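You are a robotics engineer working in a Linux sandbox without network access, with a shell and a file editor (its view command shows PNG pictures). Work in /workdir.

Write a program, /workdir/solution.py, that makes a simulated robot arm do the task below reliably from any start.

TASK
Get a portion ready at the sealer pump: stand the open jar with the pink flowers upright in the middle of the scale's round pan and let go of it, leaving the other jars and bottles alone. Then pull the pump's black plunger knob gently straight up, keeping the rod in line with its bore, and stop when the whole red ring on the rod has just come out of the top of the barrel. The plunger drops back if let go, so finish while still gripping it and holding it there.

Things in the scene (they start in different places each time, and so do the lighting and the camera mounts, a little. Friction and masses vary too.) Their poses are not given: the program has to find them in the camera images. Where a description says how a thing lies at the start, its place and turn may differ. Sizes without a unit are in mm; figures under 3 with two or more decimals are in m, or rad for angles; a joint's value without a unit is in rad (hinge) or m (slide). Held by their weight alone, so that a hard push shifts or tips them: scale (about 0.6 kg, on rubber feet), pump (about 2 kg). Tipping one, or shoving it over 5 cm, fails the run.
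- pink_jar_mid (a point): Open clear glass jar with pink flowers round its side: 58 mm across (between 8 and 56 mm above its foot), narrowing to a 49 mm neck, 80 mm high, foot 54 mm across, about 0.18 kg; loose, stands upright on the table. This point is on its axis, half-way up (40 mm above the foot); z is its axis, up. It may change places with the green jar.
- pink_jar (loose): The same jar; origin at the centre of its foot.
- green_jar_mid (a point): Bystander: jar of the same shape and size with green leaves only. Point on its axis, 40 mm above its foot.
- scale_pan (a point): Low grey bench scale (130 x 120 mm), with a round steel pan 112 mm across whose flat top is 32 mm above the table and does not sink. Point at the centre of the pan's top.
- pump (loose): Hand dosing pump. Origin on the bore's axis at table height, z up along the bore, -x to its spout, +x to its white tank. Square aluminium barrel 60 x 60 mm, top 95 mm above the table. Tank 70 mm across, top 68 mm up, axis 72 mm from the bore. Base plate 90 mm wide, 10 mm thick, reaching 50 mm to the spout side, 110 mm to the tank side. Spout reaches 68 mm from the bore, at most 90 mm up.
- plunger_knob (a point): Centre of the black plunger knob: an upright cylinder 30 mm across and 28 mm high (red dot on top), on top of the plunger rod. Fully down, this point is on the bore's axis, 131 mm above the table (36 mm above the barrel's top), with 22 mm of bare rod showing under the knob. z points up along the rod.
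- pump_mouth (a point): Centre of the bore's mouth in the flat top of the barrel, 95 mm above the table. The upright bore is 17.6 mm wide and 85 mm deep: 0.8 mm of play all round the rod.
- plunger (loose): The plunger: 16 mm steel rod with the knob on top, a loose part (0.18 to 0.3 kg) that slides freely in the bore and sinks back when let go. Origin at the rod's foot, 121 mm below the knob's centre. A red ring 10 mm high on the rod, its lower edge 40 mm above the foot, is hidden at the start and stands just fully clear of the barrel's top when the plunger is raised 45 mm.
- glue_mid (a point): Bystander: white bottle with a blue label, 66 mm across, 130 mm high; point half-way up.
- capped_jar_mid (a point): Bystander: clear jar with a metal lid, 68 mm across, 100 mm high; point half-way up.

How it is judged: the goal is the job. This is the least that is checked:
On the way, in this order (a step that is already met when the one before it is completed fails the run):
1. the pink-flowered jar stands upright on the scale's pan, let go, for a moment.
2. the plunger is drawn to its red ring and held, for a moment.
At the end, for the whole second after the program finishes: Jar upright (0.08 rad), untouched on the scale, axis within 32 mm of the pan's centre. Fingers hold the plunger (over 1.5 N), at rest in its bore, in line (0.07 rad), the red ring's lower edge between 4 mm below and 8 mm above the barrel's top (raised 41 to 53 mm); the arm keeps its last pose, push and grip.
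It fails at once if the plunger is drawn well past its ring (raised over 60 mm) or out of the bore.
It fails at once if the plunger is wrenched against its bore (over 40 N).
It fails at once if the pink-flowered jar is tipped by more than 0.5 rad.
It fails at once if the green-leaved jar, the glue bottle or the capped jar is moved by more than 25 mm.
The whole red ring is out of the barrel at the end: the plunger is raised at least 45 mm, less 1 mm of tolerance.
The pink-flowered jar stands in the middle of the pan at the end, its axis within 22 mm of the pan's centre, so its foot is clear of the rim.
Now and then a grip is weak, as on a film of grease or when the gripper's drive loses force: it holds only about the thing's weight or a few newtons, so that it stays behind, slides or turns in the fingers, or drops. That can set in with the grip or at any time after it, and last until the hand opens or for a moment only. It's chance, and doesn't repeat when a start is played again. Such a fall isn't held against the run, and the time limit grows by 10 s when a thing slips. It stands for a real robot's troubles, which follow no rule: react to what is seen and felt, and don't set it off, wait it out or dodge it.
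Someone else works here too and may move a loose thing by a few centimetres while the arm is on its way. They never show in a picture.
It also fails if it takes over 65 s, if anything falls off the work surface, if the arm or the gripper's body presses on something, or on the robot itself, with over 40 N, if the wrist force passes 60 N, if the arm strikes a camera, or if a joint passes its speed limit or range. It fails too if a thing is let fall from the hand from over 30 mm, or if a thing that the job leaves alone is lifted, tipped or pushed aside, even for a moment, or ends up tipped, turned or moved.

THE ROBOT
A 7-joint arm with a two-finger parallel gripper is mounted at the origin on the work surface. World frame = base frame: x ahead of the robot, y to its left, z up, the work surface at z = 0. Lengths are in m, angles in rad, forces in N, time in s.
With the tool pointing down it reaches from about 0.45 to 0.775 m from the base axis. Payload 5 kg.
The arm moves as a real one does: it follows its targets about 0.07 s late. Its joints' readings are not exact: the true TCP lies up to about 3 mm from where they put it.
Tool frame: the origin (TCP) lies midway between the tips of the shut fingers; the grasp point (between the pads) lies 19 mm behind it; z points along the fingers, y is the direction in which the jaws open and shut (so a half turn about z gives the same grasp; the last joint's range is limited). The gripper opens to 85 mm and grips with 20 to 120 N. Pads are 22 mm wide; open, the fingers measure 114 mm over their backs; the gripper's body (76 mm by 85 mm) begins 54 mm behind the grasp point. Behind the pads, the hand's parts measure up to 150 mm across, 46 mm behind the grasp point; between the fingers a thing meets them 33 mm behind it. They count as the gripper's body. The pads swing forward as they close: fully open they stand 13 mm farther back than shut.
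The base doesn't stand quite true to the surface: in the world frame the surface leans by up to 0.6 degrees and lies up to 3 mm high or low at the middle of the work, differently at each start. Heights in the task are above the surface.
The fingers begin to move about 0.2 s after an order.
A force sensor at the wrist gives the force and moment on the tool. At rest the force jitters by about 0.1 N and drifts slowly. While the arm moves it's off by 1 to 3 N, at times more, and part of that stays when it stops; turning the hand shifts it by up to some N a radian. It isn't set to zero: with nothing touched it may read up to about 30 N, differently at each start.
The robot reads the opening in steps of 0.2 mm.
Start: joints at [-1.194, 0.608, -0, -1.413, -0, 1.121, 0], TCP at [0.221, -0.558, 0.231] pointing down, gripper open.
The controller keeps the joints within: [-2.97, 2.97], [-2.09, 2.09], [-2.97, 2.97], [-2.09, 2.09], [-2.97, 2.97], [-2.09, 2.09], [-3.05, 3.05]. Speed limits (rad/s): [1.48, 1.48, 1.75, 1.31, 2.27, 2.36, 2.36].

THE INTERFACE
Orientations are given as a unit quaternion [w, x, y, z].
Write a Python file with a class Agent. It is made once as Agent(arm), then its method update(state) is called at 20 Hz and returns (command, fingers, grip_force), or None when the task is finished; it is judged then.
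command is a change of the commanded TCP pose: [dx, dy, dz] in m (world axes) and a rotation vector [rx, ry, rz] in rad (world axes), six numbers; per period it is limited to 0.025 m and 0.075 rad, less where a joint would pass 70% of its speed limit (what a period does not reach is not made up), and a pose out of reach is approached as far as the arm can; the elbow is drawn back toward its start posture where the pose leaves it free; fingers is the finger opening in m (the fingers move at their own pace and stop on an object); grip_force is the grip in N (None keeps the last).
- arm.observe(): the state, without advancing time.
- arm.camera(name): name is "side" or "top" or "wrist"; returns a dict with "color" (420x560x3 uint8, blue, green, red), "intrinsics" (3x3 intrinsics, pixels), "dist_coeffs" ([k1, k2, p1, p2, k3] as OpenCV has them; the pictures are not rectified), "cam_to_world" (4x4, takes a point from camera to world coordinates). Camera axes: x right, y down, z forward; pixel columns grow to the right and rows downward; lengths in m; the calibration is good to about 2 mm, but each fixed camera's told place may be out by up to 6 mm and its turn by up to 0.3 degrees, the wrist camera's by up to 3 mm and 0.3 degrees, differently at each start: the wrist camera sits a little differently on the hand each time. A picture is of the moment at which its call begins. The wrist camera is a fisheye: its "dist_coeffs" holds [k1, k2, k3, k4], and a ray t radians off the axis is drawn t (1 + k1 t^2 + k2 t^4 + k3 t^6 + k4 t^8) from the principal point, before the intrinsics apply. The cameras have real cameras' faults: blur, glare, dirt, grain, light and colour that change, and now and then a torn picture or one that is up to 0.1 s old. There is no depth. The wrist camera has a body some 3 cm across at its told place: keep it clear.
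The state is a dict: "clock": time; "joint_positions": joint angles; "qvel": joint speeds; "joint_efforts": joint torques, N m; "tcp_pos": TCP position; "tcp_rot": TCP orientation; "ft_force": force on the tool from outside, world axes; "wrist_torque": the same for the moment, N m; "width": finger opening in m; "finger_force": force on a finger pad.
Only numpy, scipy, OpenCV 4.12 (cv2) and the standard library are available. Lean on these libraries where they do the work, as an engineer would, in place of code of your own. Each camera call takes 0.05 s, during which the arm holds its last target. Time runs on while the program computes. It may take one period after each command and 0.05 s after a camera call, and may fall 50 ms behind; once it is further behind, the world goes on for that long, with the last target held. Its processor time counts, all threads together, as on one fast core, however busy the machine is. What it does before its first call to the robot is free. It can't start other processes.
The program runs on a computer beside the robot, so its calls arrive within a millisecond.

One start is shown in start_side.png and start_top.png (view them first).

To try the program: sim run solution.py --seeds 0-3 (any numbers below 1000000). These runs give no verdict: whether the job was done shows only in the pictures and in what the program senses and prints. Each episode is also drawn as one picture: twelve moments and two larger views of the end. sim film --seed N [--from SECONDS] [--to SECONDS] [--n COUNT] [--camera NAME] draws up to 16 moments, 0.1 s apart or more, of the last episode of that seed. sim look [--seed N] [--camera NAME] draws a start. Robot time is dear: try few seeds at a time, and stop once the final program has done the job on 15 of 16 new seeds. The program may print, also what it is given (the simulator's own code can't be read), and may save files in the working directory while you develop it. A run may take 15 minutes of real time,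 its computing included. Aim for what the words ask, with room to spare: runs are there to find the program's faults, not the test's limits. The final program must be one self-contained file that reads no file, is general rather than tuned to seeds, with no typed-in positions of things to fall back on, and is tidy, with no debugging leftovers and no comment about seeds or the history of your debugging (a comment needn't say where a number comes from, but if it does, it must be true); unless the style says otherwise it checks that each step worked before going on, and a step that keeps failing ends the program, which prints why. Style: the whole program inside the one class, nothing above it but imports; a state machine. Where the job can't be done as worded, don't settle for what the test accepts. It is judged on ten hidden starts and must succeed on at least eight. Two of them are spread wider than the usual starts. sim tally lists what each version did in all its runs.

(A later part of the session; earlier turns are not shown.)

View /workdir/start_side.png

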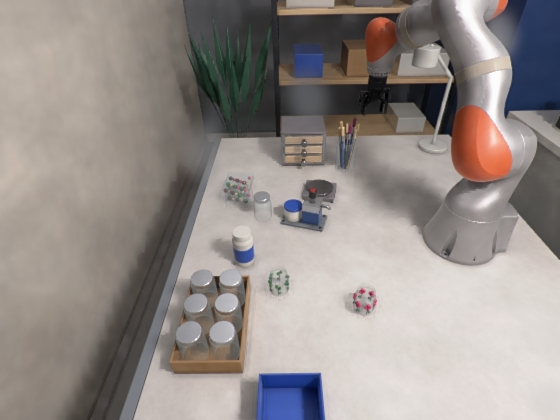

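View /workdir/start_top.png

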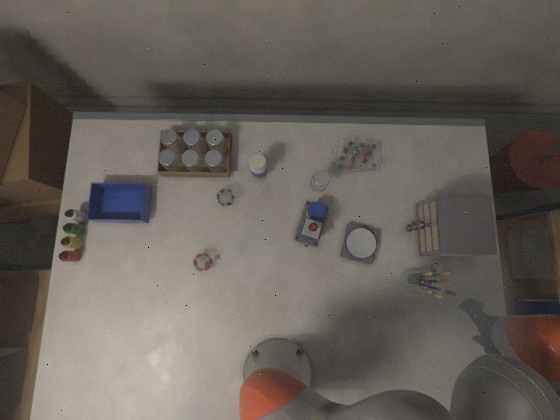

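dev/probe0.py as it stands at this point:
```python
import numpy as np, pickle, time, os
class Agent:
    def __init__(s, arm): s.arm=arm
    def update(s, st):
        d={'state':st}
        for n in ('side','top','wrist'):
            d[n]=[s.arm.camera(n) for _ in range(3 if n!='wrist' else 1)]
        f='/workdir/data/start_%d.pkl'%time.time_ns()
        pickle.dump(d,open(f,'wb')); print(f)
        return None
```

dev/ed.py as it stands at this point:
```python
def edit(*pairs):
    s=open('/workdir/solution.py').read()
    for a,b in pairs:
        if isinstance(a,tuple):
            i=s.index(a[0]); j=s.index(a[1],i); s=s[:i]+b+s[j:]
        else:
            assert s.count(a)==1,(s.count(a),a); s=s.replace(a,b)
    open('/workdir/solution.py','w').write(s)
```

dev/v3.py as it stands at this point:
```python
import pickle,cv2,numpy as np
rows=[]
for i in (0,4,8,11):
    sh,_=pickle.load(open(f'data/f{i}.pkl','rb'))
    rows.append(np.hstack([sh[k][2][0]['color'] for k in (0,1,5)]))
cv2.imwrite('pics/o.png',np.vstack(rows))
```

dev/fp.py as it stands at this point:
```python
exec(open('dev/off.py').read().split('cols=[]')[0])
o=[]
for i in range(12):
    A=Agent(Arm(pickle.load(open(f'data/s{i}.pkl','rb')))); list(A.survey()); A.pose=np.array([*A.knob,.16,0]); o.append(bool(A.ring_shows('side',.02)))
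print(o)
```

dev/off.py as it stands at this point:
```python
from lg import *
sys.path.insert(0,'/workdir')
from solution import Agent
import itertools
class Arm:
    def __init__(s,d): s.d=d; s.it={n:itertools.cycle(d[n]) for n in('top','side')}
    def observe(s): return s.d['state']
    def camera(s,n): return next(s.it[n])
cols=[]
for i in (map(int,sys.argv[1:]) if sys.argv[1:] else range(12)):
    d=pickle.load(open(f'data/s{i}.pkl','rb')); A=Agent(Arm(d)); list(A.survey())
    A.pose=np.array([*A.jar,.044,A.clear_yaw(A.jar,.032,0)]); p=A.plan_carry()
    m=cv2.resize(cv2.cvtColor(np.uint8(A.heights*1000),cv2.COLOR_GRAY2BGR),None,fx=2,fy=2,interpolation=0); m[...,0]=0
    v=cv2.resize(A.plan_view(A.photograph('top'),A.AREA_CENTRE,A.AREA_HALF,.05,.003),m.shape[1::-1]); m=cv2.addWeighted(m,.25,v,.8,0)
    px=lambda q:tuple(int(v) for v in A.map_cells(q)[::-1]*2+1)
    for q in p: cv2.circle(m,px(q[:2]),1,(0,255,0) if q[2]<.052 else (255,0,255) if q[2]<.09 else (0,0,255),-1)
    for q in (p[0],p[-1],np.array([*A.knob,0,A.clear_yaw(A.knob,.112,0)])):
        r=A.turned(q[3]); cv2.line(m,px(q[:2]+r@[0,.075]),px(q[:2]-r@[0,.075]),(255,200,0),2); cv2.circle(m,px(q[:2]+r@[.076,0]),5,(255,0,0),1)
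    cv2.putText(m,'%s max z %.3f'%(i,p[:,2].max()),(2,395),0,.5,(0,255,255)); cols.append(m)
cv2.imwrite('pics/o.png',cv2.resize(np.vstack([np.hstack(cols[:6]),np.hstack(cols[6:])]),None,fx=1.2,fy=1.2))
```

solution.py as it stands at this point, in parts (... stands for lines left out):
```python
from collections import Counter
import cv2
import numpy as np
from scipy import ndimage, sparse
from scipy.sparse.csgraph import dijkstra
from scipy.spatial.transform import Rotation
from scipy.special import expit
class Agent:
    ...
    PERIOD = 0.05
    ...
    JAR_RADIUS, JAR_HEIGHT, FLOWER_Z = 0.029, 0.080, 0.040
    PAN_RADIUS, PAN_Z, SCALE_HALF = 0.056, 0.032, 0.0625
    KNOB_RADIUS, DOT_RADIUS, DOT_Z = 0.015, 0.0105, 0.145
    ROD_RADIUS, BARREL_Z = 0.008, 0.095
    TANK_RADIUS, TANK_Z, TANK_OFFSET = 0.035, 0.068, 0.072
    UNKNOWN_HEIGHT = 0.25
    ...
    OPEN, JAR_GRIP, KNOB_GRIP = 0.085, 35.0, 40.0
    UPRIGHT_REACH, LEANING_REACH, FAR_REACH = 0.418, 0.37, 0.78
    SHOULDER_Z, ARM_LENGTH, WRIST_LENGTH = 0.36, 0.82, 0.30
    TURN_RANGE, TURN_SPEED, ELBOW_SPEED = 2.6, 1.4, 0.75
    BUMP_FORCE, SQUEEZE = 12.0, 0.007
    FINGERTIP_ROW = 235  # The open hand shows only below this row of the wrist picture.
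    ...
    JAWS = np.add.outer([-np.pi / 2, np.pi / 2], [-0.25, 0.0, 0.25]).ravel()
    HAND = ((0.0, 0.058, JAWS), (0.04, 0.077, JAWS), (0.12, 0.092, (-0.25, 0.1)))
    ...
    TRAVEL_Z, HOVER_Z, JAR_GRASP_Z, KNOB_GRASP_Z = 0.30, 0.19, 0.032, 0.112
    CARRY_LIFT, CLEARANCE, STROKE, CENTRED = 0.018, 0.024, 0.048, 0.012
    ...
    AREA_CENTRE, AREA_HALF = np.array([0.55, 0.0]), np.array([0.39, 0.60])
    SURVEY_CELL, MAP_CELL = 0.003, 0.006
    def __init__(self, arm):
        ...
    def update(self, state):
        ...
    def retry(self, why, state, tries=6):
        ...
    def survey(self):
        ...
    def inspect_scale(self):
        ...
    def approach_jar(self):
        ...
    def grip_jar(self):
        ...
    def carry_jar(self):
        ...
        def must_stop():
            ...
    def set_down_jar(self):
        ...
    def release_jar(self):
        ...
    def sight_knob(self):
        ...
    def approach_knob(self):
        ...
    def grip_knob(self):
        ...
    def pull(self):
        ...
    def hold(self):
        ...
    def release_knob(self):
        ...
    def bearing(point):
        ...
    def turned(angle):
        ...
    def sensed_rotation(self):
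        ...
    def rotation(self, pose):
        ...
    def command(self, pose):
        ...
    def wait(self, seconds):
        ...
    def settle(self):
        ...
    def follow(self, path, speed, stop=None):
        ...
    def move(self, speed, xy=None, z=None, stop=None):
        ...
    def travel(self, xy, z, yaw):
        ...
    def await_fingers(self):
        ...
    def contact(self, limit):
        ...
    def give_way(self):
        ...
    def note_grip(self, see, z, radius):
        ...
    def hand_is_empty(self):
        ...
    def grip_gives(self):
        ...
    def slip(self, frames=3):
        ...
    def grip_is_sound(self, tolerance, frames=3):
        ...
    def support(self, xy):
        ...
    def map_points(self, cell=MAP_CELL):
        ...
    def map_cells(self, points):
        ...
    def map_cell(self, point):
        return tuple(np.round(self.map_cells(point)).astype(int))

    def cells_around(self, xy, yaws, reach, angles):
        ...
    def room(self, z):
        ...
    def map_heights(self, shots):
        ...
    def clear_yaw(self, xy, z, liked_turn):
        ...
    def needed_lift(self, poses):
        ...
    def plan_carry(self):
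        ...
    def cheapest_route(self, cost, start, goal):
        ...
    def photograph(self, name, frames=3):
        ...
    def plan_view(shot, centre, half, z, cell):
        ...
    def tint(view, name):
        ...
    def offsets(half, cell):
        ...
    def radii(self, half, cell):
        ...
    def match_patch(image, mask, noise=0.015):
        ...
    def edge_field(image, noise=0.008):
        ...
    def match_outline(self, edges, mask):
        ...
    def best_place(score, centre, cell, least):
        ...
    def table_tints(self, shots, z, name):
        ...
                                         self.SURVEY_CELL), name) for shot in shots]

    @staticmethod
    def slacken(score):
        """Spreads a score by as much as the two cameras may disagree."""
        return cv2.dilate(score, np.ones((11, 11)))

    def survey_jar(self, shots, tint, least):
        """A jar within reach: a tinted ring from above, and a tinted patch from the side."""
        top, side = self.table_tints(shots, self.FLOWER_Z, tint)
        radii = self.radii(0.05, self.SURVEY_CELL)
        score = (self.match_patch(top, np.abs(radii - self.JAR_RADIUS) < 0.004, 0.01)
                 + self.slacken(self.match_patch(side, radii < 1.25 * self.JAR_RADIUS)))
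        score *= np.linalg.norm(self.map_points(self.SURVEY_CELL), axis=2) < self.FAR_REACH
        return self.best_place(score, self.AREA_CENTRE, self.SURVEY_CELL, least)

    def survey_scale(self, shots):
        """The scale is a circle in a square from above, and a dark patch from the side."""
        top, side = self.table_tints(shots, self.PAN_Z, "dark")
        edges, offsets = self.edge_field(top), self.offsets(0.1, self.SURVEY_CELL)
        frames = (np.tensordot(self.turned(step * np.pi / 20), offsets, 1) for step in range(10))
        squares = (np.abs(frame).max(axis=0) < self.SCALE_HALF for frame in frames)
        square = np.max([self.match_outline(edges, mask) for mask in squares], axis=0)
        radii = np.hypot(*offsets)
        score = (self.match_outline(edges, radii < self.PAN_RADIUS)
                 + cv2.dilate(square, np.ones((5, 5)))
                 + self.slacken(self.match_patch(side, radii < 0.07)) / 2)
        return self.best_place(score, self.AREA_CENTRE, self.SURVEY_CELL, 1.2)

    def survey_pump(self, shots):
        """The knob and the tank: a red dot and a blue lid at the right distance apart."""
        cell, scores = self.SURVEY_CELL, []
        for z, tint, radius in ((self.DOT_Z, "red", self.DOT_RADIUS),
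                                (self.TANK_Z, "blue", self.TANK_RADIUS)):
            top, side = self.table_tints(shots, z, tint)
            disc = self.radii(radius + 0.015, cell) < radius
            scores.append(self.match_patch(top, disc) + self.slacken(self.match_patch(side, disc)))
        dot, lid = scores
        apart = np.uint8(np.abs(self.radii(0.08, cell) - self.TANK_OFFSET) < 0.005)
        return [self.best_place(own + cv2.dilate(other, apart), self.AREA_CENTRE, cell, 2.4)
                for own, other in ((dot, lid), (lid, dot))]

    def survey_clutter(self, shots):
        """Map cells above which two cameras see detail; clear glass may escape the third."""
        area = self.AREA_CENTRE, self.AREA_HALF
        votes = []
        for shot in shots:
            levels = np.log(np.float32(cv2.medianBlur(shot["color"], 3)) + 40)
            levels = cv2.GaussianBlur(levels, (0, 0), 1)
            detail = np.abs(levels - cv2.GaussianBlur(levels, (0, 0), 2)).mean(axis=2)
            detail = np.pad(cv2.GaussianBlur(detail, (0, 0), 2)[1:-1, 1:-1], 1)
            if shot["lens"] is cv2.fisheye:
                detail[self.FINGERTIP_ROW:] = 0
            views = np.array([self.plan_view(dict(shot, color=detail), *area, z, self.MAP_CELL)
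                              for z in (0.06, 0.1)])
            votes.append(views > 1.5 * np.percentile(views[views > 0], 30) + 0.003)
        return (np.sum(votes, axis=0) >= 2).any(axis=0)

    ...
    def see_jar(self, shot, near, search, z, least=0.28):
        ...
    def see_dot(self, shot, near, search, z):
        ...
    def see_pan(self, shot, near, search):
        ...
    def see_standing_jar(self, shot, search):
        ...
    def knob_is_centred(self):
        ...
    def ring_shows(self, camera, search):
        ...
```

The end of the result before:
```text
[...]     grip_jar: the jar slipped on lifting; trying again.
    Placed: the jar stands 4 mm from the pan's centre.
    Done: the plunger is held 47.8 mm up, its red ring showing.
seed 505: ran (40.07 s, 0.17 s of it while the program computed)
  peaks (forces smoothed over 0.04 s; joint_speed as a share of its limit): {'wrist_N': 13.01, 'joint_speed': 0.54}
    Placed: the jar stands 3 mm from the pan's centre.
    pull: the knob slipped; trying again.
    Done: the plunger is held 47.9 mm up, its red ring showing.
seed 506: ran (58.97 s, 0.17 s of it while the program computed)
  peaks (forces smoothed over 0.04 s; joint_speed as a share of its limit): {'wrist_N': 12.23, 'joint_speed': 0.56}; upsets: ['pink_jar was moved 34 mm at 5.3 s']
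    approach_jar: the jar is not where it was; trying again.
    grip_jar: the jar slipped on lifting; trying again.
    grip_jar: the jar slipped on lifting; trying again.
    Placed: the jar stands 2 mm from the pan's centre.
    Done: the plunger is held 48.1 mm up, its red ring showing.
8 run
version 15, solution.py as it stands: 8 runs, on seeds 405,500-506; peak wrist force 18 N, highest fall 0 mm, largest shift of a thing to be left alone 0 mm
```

```bash
cd /workdir; md5sum solution.py; sim tally | tail -1; for b in 507-511 512-515; do sim run solution.py --seeds $b | tee -a dev/final.txt | grep -v "drawn\|printed"; sim tally | tail -1; done
python3 - <<'EOF'
import cv2,numpy as np,re
f=re.findall(r'seed (5\d\d) drawn, picture: (\S+)',open('dev/final.txt').read()); t=[]
for s,p in f:
    a=cv2.imread(p); w=cv2.resize(a[875:985,255:365],(200,200),interpolation=cv2.INTER_CUBIC); top=a[820:1020,770:1050]
    t.append(cv2.putText(np.hstack([w,top]),s,(3,15),0,.6,(0,255,255),2))
cv2.imwrite('pics/o.png',np.vstack([np.hstack(t[k:k+4]) for k in range(0,16,4)]))
EOF
```

View /workdir/pics/o.png

```text
506ab06745414fa8ef2bb6a7bce1acd9  solution.py
version 15, solution.py as it stands: 8 runs, on seeds 405,500-506; peak wrist force 18 N, highest fall 0 mm, largest shift of a thing to be left alone 0 mm
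seed 507: ran (37.45 s, 0.15 s of it while the program computed)
  peaks (forces smoothed over 0.04 s; joint_speed as a share of its limit): {'wrist_N': 16.88, 'joint_speed': 0.57}
    Placed: the jar stands 4 mm from the pan's centre.
    Done: the plunger is held 48.0 mm up, its red ring showing.
seed 508: ran (47.96 s, 0.16 s of it while the program computed)
  peaks (forces smoothed over 0.04 s; joint_speed as a share of its limit): {'wrist_N': 15.93, 'joint_speed': 0.54}; upsets: ['pink_jar was moved 34 mm at 6.1 s']
    approach_jar: the jar is not where it was; trying again.
    grip_jar: the jar slipped on lifting; trying again.
    Placed: the jar stands 3 mm from the pan's centre.
    Done: the plunger is held 47.9 mm up, its red ring showing.
seed 509: ran (35.27 s, 0.17 s of it while the program computed)
  peaks (forces smoothed over 0.04 s; joint_speed as a share of its limit): {'wrist_N': 15.06, 'joint_speed': 0.56}
    Placed: the jar stands 7 mm from the pan's centre.
    Done: the plunger is held 47.9 mm up, its red ring showing.
seed 510: ran (35.81 s, 0.16 s of it while the program computed)
  peaks (forces smoothed over 0.04 s; joint_speed as a share of its limit): {'wrist_N': 11.82, 'joint_speed': 0.56}
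    Placed: the jar stands 7 mm from the pan's centre.
    Done: the plunger is held 47.8 mm up, its red ring showing.
seed 511: stopped at 17.42 s: the program stopped with an error, or used up its computing time (17.42 s, 0.12 s of it while the program computed)
  peaks (forces smoothed over 0.04 s; joint_speed as a share of its limit): {'wrist_N': 23.02, 'joint_speed': 0.7}
    Traceback (most recent call last):
      File "/workdir/solution.py", line 69, in update
        return next(self.steps), self.fingers, self.grip
               ~~~~^^^^^^^^^^^^
      File "/workdir/solution.py", line 151, in carry_jar
        path = self.plan_carry()
      File "/workdir/solution.py", line 514, in plan_carry
        route = points.reshape(-1, 2)[self.cheapest_route(cost, self.pose[:2], self.pan)]
                                      ~~~~~~~~~~~~~~~~~~~^^^^^^^^^^^^^^^^^^^^^^^^^^^^^^^
      File "/workdir/solution.py", line 535, in cheapest_route
        first, last = index[self.map_cell(start)], index[self.map_cell(goal)]
                                                   ~~~~~^^^^^^^^^^^^^^^^^^^^^
    IndexError: index 204 is out of bounds for axis 0 with size 201
5 run
version 15, solution.py as it stands: 13 runs, on seeds 405,500-511; peak wrist force 23 N, highest fall 0 mm, largest shift of a thing to be left alone 0 mm
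seed 512: ran (36.2 s, 0.15 s of it while the program computed)
  peaks (forces smoothed over 0.04 s; joint_speed as a share of its limit): {'wrist_N': 10.45, 'joint_speed': 0.56}
    Placed: the jar stands 1 mm from the pan's centre.
    Done: the plunger is held 48.0 mm up, its red ring showing.
seed 513: ran (37.18 s, 0.18 s of it while the program computed)
  peaks (forces smoothed over 0.04 s; joint_speed as a share of its limit): {'wrist_N': 10.27, 'joint_speed': 0.56}; upsets: ['pink_jar was moved 31 mm at 5.5 s']
    approach_jar: the jar is not where it was; trying again.
    Placed: the jar stands 1 mm from the pan's centre.
    Done: the plunger is held 47.9 mm up, its red ring showing.
seed 514: ran (36.96 s, 0.16 s of it while the program computed)
  peaks (forces smoothed over 0.04 s; joint_speed as a share of its limit): {'wrist_N': 13.72, 'joint_speed': 0.52}
    Placed: the jar stands 3 mm from the pan's centre.
    Done: the plunger is held 47.9 mm up, its red ring showing.
seed 515: ran (38.1 s, 0.15 s of it while the program computed)
  peaks (forces smoothed over 0.04 s; joint_speed as a share of its limit): {'wrist_N': 10.99, 'joint_speed': 0.55}
    Placed: the jar stands 3 mm from the pan's centre.
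    Done: the plunger is held 48.0 mm up, its red ring showing.
4 run
version 15, solution.py as it stands: 17 runs, on seeds 405,500-515; peak wrist force 23 N, highest fall 0 mm, largest shift of a thing to be left alone 0 mm
```

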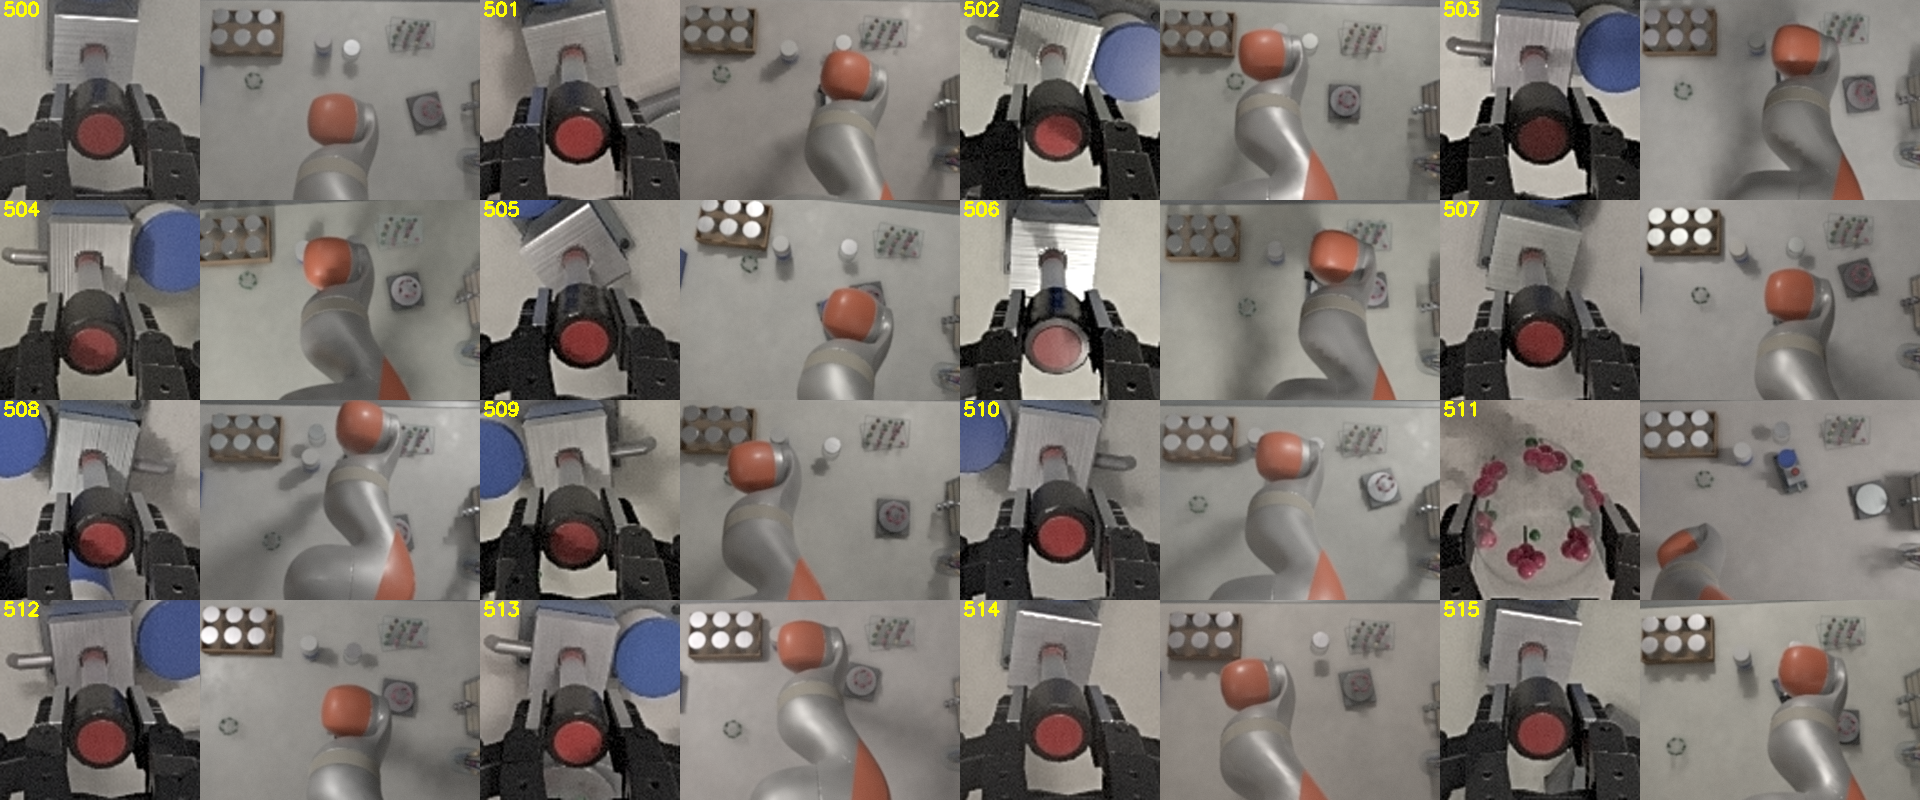

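```bash
cd /workdir; sim run dev/probe0.py --seeds 511 > dev/p.txt; awk '/^seed .*:/{s=$2; sub(":","",s)} /start_/{system("mv " $1 " data/s" s ".pkl")}' dev/p.txt
cat > dev/m2.py <<'EOF'
exec(open('dev/off.py').read().split('cols=[]')[0])
class B(Agent):
    def best_place(s,score,c,cell,least):
        p=Agent.best_place(score,c,cell,-9); _,v,_,q=cv2.minMaxLoc(score); t=score.copy(); cv2.circle(t,q,16,-9,-1); s.o.append((p,v,t.max(),Agent.best_place(t,c,cell,-9))); return p
for i in [511,*range(12),*range(400,416)]:
    d=pickle.load(open(f'data/s{i}.pkl','rb')); A=B(Arm(d)); A.o=[]; list(A.survey())
    print(i,'jar %.2f/%.2f'%A.o[0][1:3],'pump %.2f/%.2f'%A.o[3][1:3],'scale %.2f/%.2f'%A.o[1][1:3],A.o[1][0],'rival',A.o[1][3])
    if i==511: cv2.imwrite('pics/o.png',np.hstack([A.plan_view(s,A.AREA_CENTRE,A.AREA_HALF,.032,.0015) for s in A.shots]))
EOF
python3 dev/m2.py
```

View /workdir/pics/o.png

```text
511 jar 1.29/0.55 pump 3.75/2.70 scale 1.43/1.41 [ 0.5376 -0.382 ] rival [0.5926 0.5706]
0 jar 1.31/0.93 pump 3.75/2.41 scale 2.08/1.19 [ 0.5457 -0.2906] rival [0.6081 0.5756]
1 jar 1.26/0.54 pump 3.86/2.09 scale 2.06/1.28 [ 0.5544 -0.2219] rival [0.5855 0.0314]
2 jar 1.26/0.45 pump 3.82/2.03 scale 1.98/1.42 [ 0.5073 -0.3338] rival [0.6024 0.5751]
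3 jar 1.32/0.68 pump 3.81/2.19 scale 1.92/1.36 [ 0.6016 -0.3811] rival [ 0.515 -0.02 ]
4 jar 1.30/0.87 pump 3.78/2.34 scale 2.07/1.24 [ 0.5258 -0.3569] rival [0.5939 0.573 ]
5 jar 1.28/0.73 pump 3.84/2.69 scale 2.17/1.21 [ 0.3791 -0.1943] rival [0.5954 0.5709]
6 jar 1.28/0.74 pump 3.83/2.85 scale 2.03/1.14 [ 0.4363 -0.2243] rival [0.7622 0.2433]
7 jar 1.29/0.55 pump 3.80/2.72 scale 1.94/1.22 [ 0.587  -0.2256] rival [ 0.8078 -0.3404]
8 jar 1.23/0.55 pump 3.89/2.49 scale 1.93/1.23 [ 0.5894 -0.3756] rival [0.5961 0.5707]
9 jar 1.30/0.61 pump 3.80/2.22 scale 1.96/1.23 [ 0.3812 -0.3488] rival [0.6497 0.0271]
10 jar 1.25/0.47 pump 3.82/2.74 scale 2.03/1.19 [ 0.4991 -0.2622] rival [ 0.6264 -0.0922]
11 jar 1.26/0.70 pump 3.85/2.63 scale 1.93/1.22 [ 0.4959 -0.1755] rival [0.5877 0.5729]
400 jar 1.32/0.68 pump 3.81/2.51 scale 1.97/1.37 [ 0.5663 -0.3399] rival [0.5956 0.5954]
401 jar 1.22/0.45 pump 3.87/2.16 scale 1.74/1.44 [ 0.621  -0.2273] rival [0.5903 0.5863]
402 jar 1.26/0.67 pump 3.68/2.26 scale 2.12/1.14 [ 0.4237 -0.2705] rival [0.6016 0.5772]
403 jar 1.23/0.53 pump 3.86/2.35 scale 1.95/1.20 [ 0.4129 -0.2458] rival [0.5461 0.0567]
404 jar 1.32/0.49 pump 3.86/2.08 scale 1.98/1.20 [ 0.5123 -0.3179] rival [ 0.5433 -0.0053]
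405 jar 1.24/0.73 pump 3.67/2.15 scale 1.80/1.08 [ 0.4852 -0.2176] rival [0.5864 0.5671]
406 jar 1.26/0.55 pump 3.84/2.19 scale 1.88/1.21 [ 0.5175 -0.2586] rival [ 0.5085 -0.0284]
407 jar 1.32/0.56 pump 3.84/2.37 scale 1.89/1.29 [ 0.5304 -0.2986] rival [ 0.4593 -0.0839]
408 jar 1.25/0.72 pump 3.83/2.45 scale 1.99/1.24 [ 0.4973 -0.1949] rival [0.7725 0.2406]
409 jar 1.30/0.50 pump 3.87/2.31 scale 2.07/1.21 [ 0.4625 -0.2401] rival [ 0.6452 -0.0424]
410 jar 1.33/0.47 pump 3.89/2.50 scale 2.06/1.24 [ 0.5448 -0.3254] rival [0.7701 0.2513]
411 jar 1.27/0.43 pump 3.84/2.00 scale 1.44/1.17 [ 0.4779 -0.1956] rival [0.5903 0.5798]
412 jar 1.29/0.50 pump 3.81/2.17 scale 2.04/1.08 [ 0.4481 -0.3513] rival [0.5872 0.5575]
413 jar 1.25/0.49 pump 3.84/2.37 scale 1.83/1.36 [ 0.4623 -0.2026] rival [ 0.5985 -0.0668]
414 jar 1.32/0.61 pump 3.81/2.03 scale 2.00/1.40 [ 0.4639 -0.3073] rival [0.595  0.5714]
415 jar 1.29/0.49 pump 3.86/2.17 scale 2.04/1.27 [ 0.5591 -0.2199] rival [0.6165 0.5739]
```

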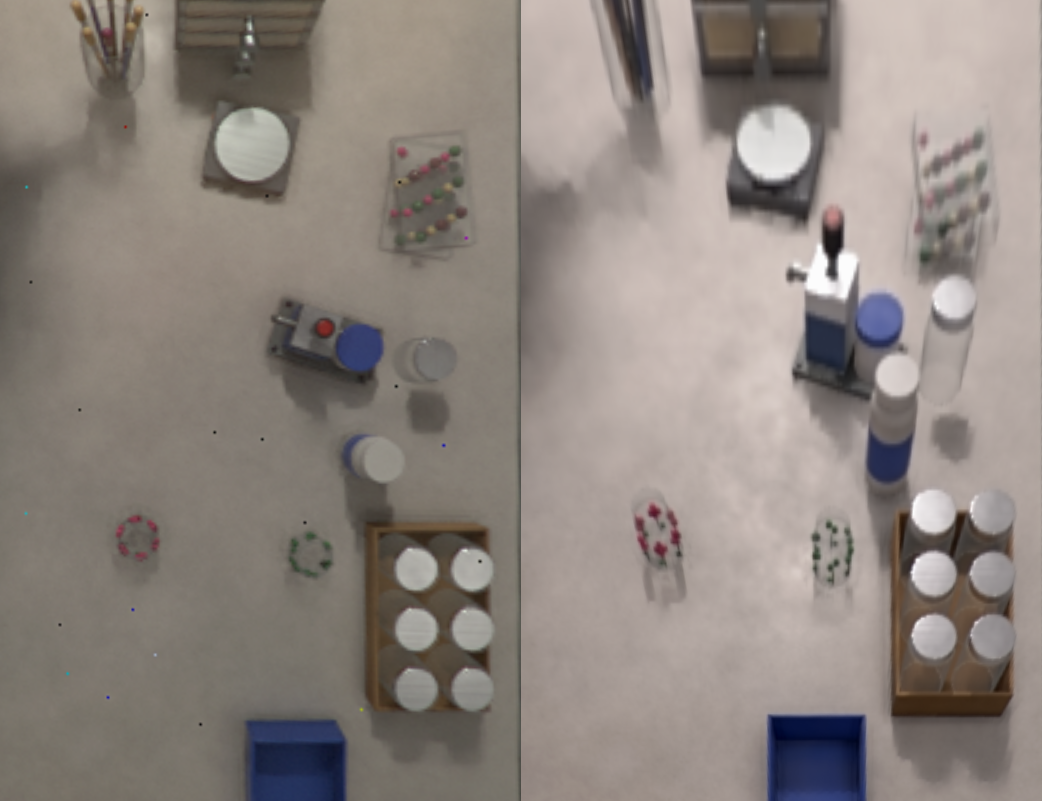

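```bash
cd /workdir; md5sum solution.py; cp solution.py dev/v15.py; cat > dev/e14.py <<'EOF'
from ed import edit
edit(
('''    def survey_jar(''','''    def best_in_reach(self, score, least):
        """The best place in a survey's score map among those that the arm can reach."""
        reach = np.linalg.norm(self.map_points(self.SURVEY_CELL), axis=2)
        score = score * ((reach > self.LEANING_REACH) & (reach < self.FAR_REACH))
        return self.best_place(score, self.AREA_CENTRE, self.SURVEY_CELL, least)

    def survey_jar('''),
('A jar within reach: a tinted','A jar is a tinted'),
(('        score *= np.linalg.norm','    def survey_scale'),'''        return self.best_in_reach(score, least)

'''),
('and a dark patch from the side','and a circle from the side'),
(('        radii = np.hypot(*offsets)','    def survey_pump'),'''        pan = np.hypot(*offsets) < self.PAN_RADIUS
        score = (1.5 * self.match_outline(edges, pan) + cv2.dilate(square, np.ones((5, 5)))
                 + self.slacken(self.match_outline(self.edge_field(side), pan)))
        return self.best_in_reach(score, 1.6)

'''),
('self.edge_field(top), self','self.edge_field(top, 0.005), self'),
(('        return [self.best_place(own','    def survey_clutter'),'''        knob = self.best_in_reach(dot + cv2.dilate(lid, apart), 2.4)
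        if knob is None:
            return None, None
        gap = np.linalg.norm(self.map_points(cell) - knob, axis=2) - self.TANK_OFFSET
        return knob, self.best_place(lid * (np.abs(gap) < 0.005), self.AREA_CENTRE, cell, 0.0)

'''),
('''        return tuple(np.round(self.map_cells(point)).astype(int))''','''        """The map cell nearest to a point."""
        cell = np.round(self.map_cells(point)).astype(int)
        return tuple(np.clip(cell, 0, np.array(self.heights.shape) - 1))'''),
)
EOF
python3 dev/e14.py; python3 dev/m2.py; awk 'length>100' solution.py
```

```text
506ab06745414fa8ef2bb6a7bce1acd9  solution.py
511 jar 1.29/0.55 pump 3.75/2.70 scale 3.02/1.63 [ 0.5374 -0.383 ] rival [ 0.4693 -0.5232]
0 jar 1.31/0.93 pump 3.75/2.41 scale 2.82/1.49 [ 0.5457 -0.291 ] rival [ 0.4763 -0.5685]
1 jar 1.26/0.54 pump 3.86/2.09 scale 2.87/1.68 [ 0.5541 -0.2217] rival [0.5858 0.031 ]
2 jar 1.26/0.45 pump 3.82/2.03 scale 2.68/1.71 [ 0.5075 -0.3324] rival [0.5933 0.0339]
3 jar 1.32/0.68 pump 3.81/2.19 scale 2.70/1.91 [ 0.6017 -0.3812] rival [ 0.5148 -0.0131]
4 jar 1.30/0.87 pump 3.78/2.34 scale 2.80/1.70 [ 0.5258 -0.3572] rival [ 0.5486 -0.0897]
5 jar 1.28/0.73 pump 3.84/2.69 scale 2.88/1.66 [ 0.379  -0.1945] rival [ 0.6162 -0.0515]
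6 jar 1.28/0.74 pump 3.83/2.85 scale 2.83/1.58 [ 0.4364 -0.2247] rival [ 0.5849 -0.0538]
7 jar 1.29/0.55 pump 3.80/2.72 scale 2.67/1.64 [ 0.5871 -0.2256] rival [ 0.6092 -0.0713]
8 jar 1.23/0.55 pump 3.89/2.49 scale 2.69/1.55 [ 0.5893 -0.3759] rival [ 0.4725 -0.5764]
9 jar 1.30/0.61 pump 3.80/2.21 scale 2.82/1.76 [ 0.3813 -0.348 ] rival [0.6504 0.0277]
10 jar 1.25/0.47 pump 3.82/2.74 scale 2.87/1.72 [ 0.499  -0.2626] rival [ 0.6258 -0.0925]
11 jar 1.26/0.70 pump 3.85/2.63 scale 2.89/1.49 [ 0.4959 -0.1759] rival [ 0.5994 -0.0279]
400 jar 1.32/0.68 pump 3.81/2.51 scale 2.91/1.76 [ 0.5663 -0.3402] rival [ 0.5511 -0.096 ]
401 jar 1.22/0.45 pump 3.87/2.16 scale 2.89/1.57 [ 0.621  -0.2276] rival [0.4771 0.0157]
402 jar 1.26/0.67 pump 3.68/2.26 scale 2.82/1.65 [ 0.4237 -0.2704] rival [ 0.4663 -0.5674]
403 jar 1.23/0.53 pump 3.86/2.35 scale 2.67/1.53 [ 0.4129 -0.2462] rival [0.6062 0.0843]
404 jar 1.32/0.49 pump 3.86/2.08 scale 2.80/1.76 [ 0.5121 -0.3177] rival [ 0.4689 -0.5571]
405 jar 1.24/0.73 pump 3.67/2.15 scale 2.77/1.50 [ 0.4851 -0.2174] rival [ 0.4739 -0.5829]
406 jar 1.26/0.55 pump 3.84/2.19 scale 2.76/1.68 [ 0.5176 -0.2585] rival [ 0.5079 -0.0329]
407 jar 1.32/0.56 pump 3.84/2.37 scale 2.77/1.69 [ 0.5304 -0.2994] rival [ 0.4592 -0.0867]
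408 jar 1.25/0.72 pump 3.83/2.45 scale 2.76/1.52 [ 0.4977 -0.1926] rival [0.6306 0.0219]
409 jar 1.30/0.50 pump 3.87/2.31 scale 2.83/1.67 [ 0.4623 -0.2401] rival [ 0.4677 -0.5668]
410 jar 1.33/0.47 pump 3.89/2.50 scale 2.84/1.72 [ 0.5446 -0.3246] rival [0.6013 0.0237]
411 jar 1.27/0.43 pump 3.84/2.00 scale 2.44/1.52 [ 0.4776 -0.1961] rival [ 0.5    -0.0054]
412 jar 1.29/0.50 pump 3.81/2.17 scale 2.73/1.54 [ 0.4482 -0.3512] rival [ 0.482  -0.0644]
413 jar 1.25/0.49 pump 3.84/2.37 scale 2.90/1.66 [ 0.4623 -0.2032] rival [ 0.5999 -0.0621]
414 jar 1.32/0.61 pump 3.81/2.02 scale 2.77/1.75 [ 0.4638 -0.3072] rival [ 0.4755 -0.1236]
415 jar 1.29/0.49 pump 3.86/2.17 scale 2.88/1.72 [ 0.5591 -0.2196] rival [0.4882 0.0197]
```

```bash
cd /workdir; md5sum solution.py; : > dev/final.txt; for b in 511,600-604 605-610 611-615; do sim run solution.py --seeds $b | tee -a dev/final.txt | grep -v "drawn\|printed"; sim tally | tail -1; grep -q "stopped" dev/final.txt && break; done
python3 - <<'EOF'
import cv2,numpy as np,re
f=re.findall(r'seed (6\d\d) drawn, picture: (\S+)',open('dev/final.txt').read()); t=[]
for s,p in f:
    a=cv2.imread(p); w=cv2.resize(a[875:985,255:365],(200,200),interpolation=cv2.INTER_CUBIC); top=a[820:1020,770:1050]
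    t.append(cv2.putText(np.hstack([w,top]),s,(3,15),0,.6,(0,255,255),2))
t+=[t[0]*0]*(16-len(t))
cv2.imwrite('pics/o.png',np.vstack([np.hstack(t[k:k+4]) for k in range(0,16,4)]))
EOF
```

View /workdir/pics/o.png

```text
40e4ebf6601ed43d672ddc99bf294b67  solution.py
seed 511: ran (34.97 s, 0.17 s of it while the program computed)
  peaks (forces smoothed over 0.04 s; joint_speed as a share of its limit): {'wrist_N': 23.81, 'joint_speed': 0.54}
    Placed: the jar stands 2 mm from the pan's centre.
    Done: the plunger is held 47.9 mm up, its red ring showing.
seed 600: ran (36.6 s, 0.15 s of it while the program computed)
  peaks (forces smoothed over 0.04 s; joint_speed as a share of its limit): {'wrist_N': 13.41, 'joint_speed': 0.55}
    Placed: the jar stands 4 mm from the pan's centre.
    Done: the plunger is held 47.8 mm up, its red ring showing.
seed 601: ran (32.3 s, 0.15 s of it while the program computed)
  peaks (forces smoothed over 0.04 s; joint_speed as a share of its limit): {'wrist_N': 18.52, 'joint_speed': 0.54}
    Placed: the jar stands 3 mm from the pan's centre.
    Done: the plunger is held 47.9 mm up, its red ring showing.
seed 602: ran (35.0 s, 0.15 s of it while the program computed)
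  peaks (forces smoothed over 0.04 s; joint_speed as a share of its limit): {'wrist_N': 12.14, 'joint_speed': 0.56}
    Placed: the jar stands 1 mm from the pan's centre.
    Done: the plunger is held 48.0 mm up, its red ring showing.
seed 603: ran (36.76 s, 0.16 s of it while the program computed)
  peaks (forces smoothed over 0.04 s; joint_speed as a share of its limit): {'wrist_N': 9.97, 'joint_speed': 0.56}
    Placed: the jar stands 1 mm from the pan's centre.
    Done: the plunger is held 47.9 mm up, its red ring showing.
seed 604: ran (49.18 s, 0.17 s of it while the program computed)
  peaks (forces smoothed over 0.04 s; joint_speed as a share of its limit): {'wrist_N': 13.03, 'joint_speed': 0.52}; upsets: ['pink_jar was moved 19 mm at 6.0 s']
    approach_jar: the jar is not where it was; trying again.
    grip_jar: the jar slipped on lifting; trying again.
    Placed: the jar stands 2 mm from the pan's centre.
    Done: the plunger is held 47.8 mm up, its red ring showing.
6 run
version 16, solution.py as it stands: 6 runs, on seeds 511,600-604; peak wrist force 24 N, highest fall 0 mm, largest shift of a thing to be left alone 0 mm
seed 605: ran (37.28 s, 0.17 s of it while the program computed)
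  peaks (forces smoothed over 0.04 s; joint_speed as a share of its limit): {'wrist_N': 7.91, 'joint_speed': 0.54}
    Placed: the jar stands 2 mm from the pan's centre.
    Done: the plunger is held 48.1 mm up, its red ring showing.
seed 606: ran (38.66 s, 0.16 s of it while the program computed)
  peaks (forces smoothed over 0.04 s; joint_speed as a share of its limit): {'wrist_N': 13.35, 'joint_speed': 0.57}; upsets: ['pink_jar was moved 31 mm at 4.8 s']
    approach_jar: the jar is not where it was; trying again.
    Placed: the jar stands 2 mm from the pan's centre.
    Done: the plunger is held 47.9 mm up, its red ring showing.
seed 607: ran (36.56 s, 0.16 s of it while the program computed)
  peaks (forces smoothed over 0.04 s; joint_speed as a share of its limit): {'wrist_N': 13.96, 'joint_speed': 0.54}; upsets: ['pink_jar was moved 21 mm at 4.8 s']
    approach_jar: the jar is not where it was; trying again.
    Placed: the jar stands 2 mm from the pan's centre.
    Done: the plunger is held 47.9 mm up, its red ring showing.
seed 608: ran (62.86 s, 0.16 s of it while the program computed)
  peaks (forces smoothed over 0.04 s; joint_speed as a share of its limit): {'wrist_N': 12.98, 'joint_speed': 0.55}; upsets: ['pink_jar was moved 16 mm at 5.6 s']
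    grip_jar: the jar slipped on lifting; trying again.
    Placed: the jar stands 4 mm from the pan's centre.
    pull: the knob slipped; trying again.
    pull: the knob slipped; trying again.
    Done: the plunger is held 47.9 mm up, its red ring showing.
seed 609: ran (33.63 s, 0.13 s of it while the program computed)
  peaks (forces smoothed over 0.04 s; joint_speed as a share of its limit): {'wrist_N': 19.47, 'joint_speed': 0.55}; upsets: ['pink_jar was moved 28 mm at 4.5 s']
    approach_jar: the jar is not where it was; trying again.
    Placed: the jar stands 2 mm from the pan's centre.
    Done: the plunger is held 48.0 mm up, its red ring showing.
seed 610: ran (35.18 s, 0.13 s of it while the program computed)
  peaks (forces smoothed over 0.04 s; joint_speed as a share of its limit): {'wrist_N': 20.61, 'joint_speed': 0.54}
    Placed: the jar stands 2 mm from the pan's centre.
    Done: the plunger is held 47.9 mm up, its red ring showing.
6 run
version 16, solution.py as it stands: 12 runs, on seeds 511,600-610; peak wrist force 24 N, highest fall 1 mm, largest shift of a thing to be left alone 0 mm
seed 611: ran (33.82 s, 0.17 s of it while the program computed)
  peaks (forces smoothed over 0.04 s; joint_speed as a share of its limit): {'wrist_N': 18.57, 'joint_speed': 0.57}
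    Placed: the jar stands 1 mm from the pan's centre.
    Done: the plunger is held 47.9 mm up, its red ring showing.
seed 612: ran (34.07 s, 0.17 s of it while the program computed)
  peaks (forces smoothed over 0.04 s; joint_speed as a share of its limit): {'wrist_N': 14.34, 'joint_speed': 0.54}
    Placed: the jar stands 1 mm from the pan's centre.
    Done: the plunger is held 48.0 mm up, its red ring showing.
seed 613: ran (37.7 s, 0.15 s of it while the program computed)
  peaks (forces smoothed over 0.04 s; joint_speed as a share of its limit): {'wrist_N': 15.95, 'joint_speed': 0.53}
    Placed: the jar stands 2 mm from the pan's centre.
    Done: the plunger is held 47.8 mm up, its red ring showing.
seed 614: ran (35.56 s, 0.16 s of it while the program computed)
  peaks (forces smoothed over 0.04 s; joint_speed as a share of its limit): {'wrist_N': 13.0, 'joint_speed': 0.53}
    Placed: the jar stands 6 mm from the pan's centre.
    Done: the plunger is held 47.9 mm up, its red ring showing.
seed 615: ran (34.1 s, 0.15 s of it while the program computed)
  peaks (forces smoothed over 0.04 s; joint_speed as a share of its limit): {'wrist_N': 12.6, 'joint_speed': 0.56}; upsets: ['pink_jar was moved 25 mm at 4.9 s']
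    approach_jar: the jar is not where it was; trying again.
    Placed: the jar stands 2 mm from the pan's centre.
    Done: the plunger is held 47.8 mm up, its red ring showing.
5 run
version 16, solution.py as it stands: 17 runs, on seeds 511,600-615; peak wrist force 24 N, highest fall 1 mm, largest shift of a thing to be left alone 0 mm
```

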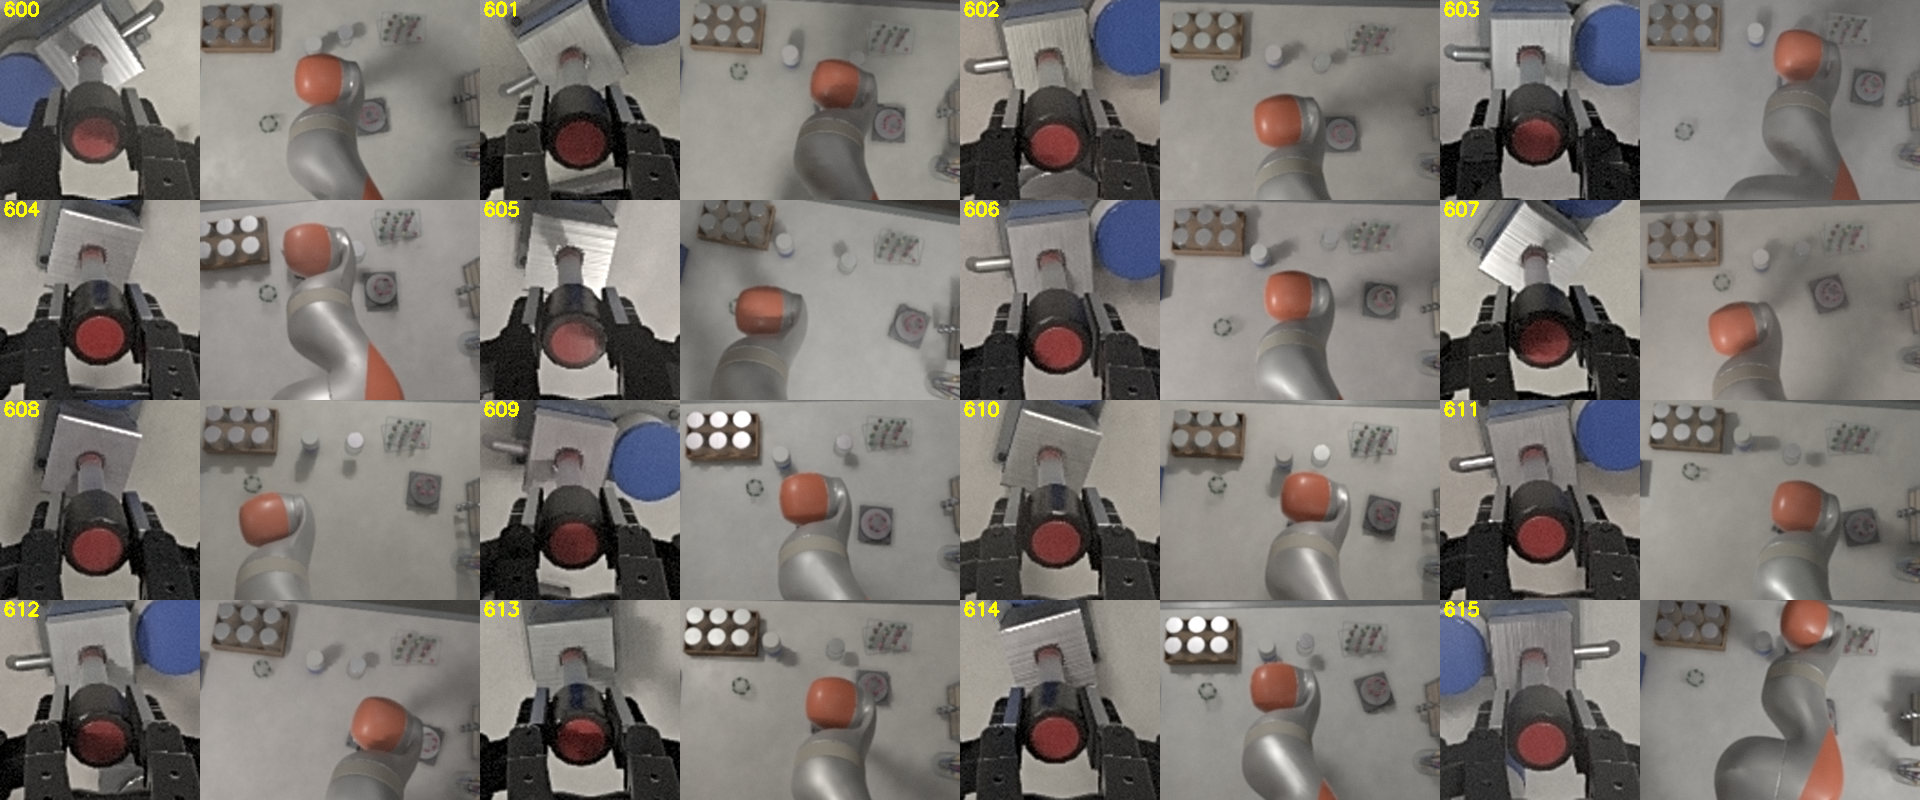

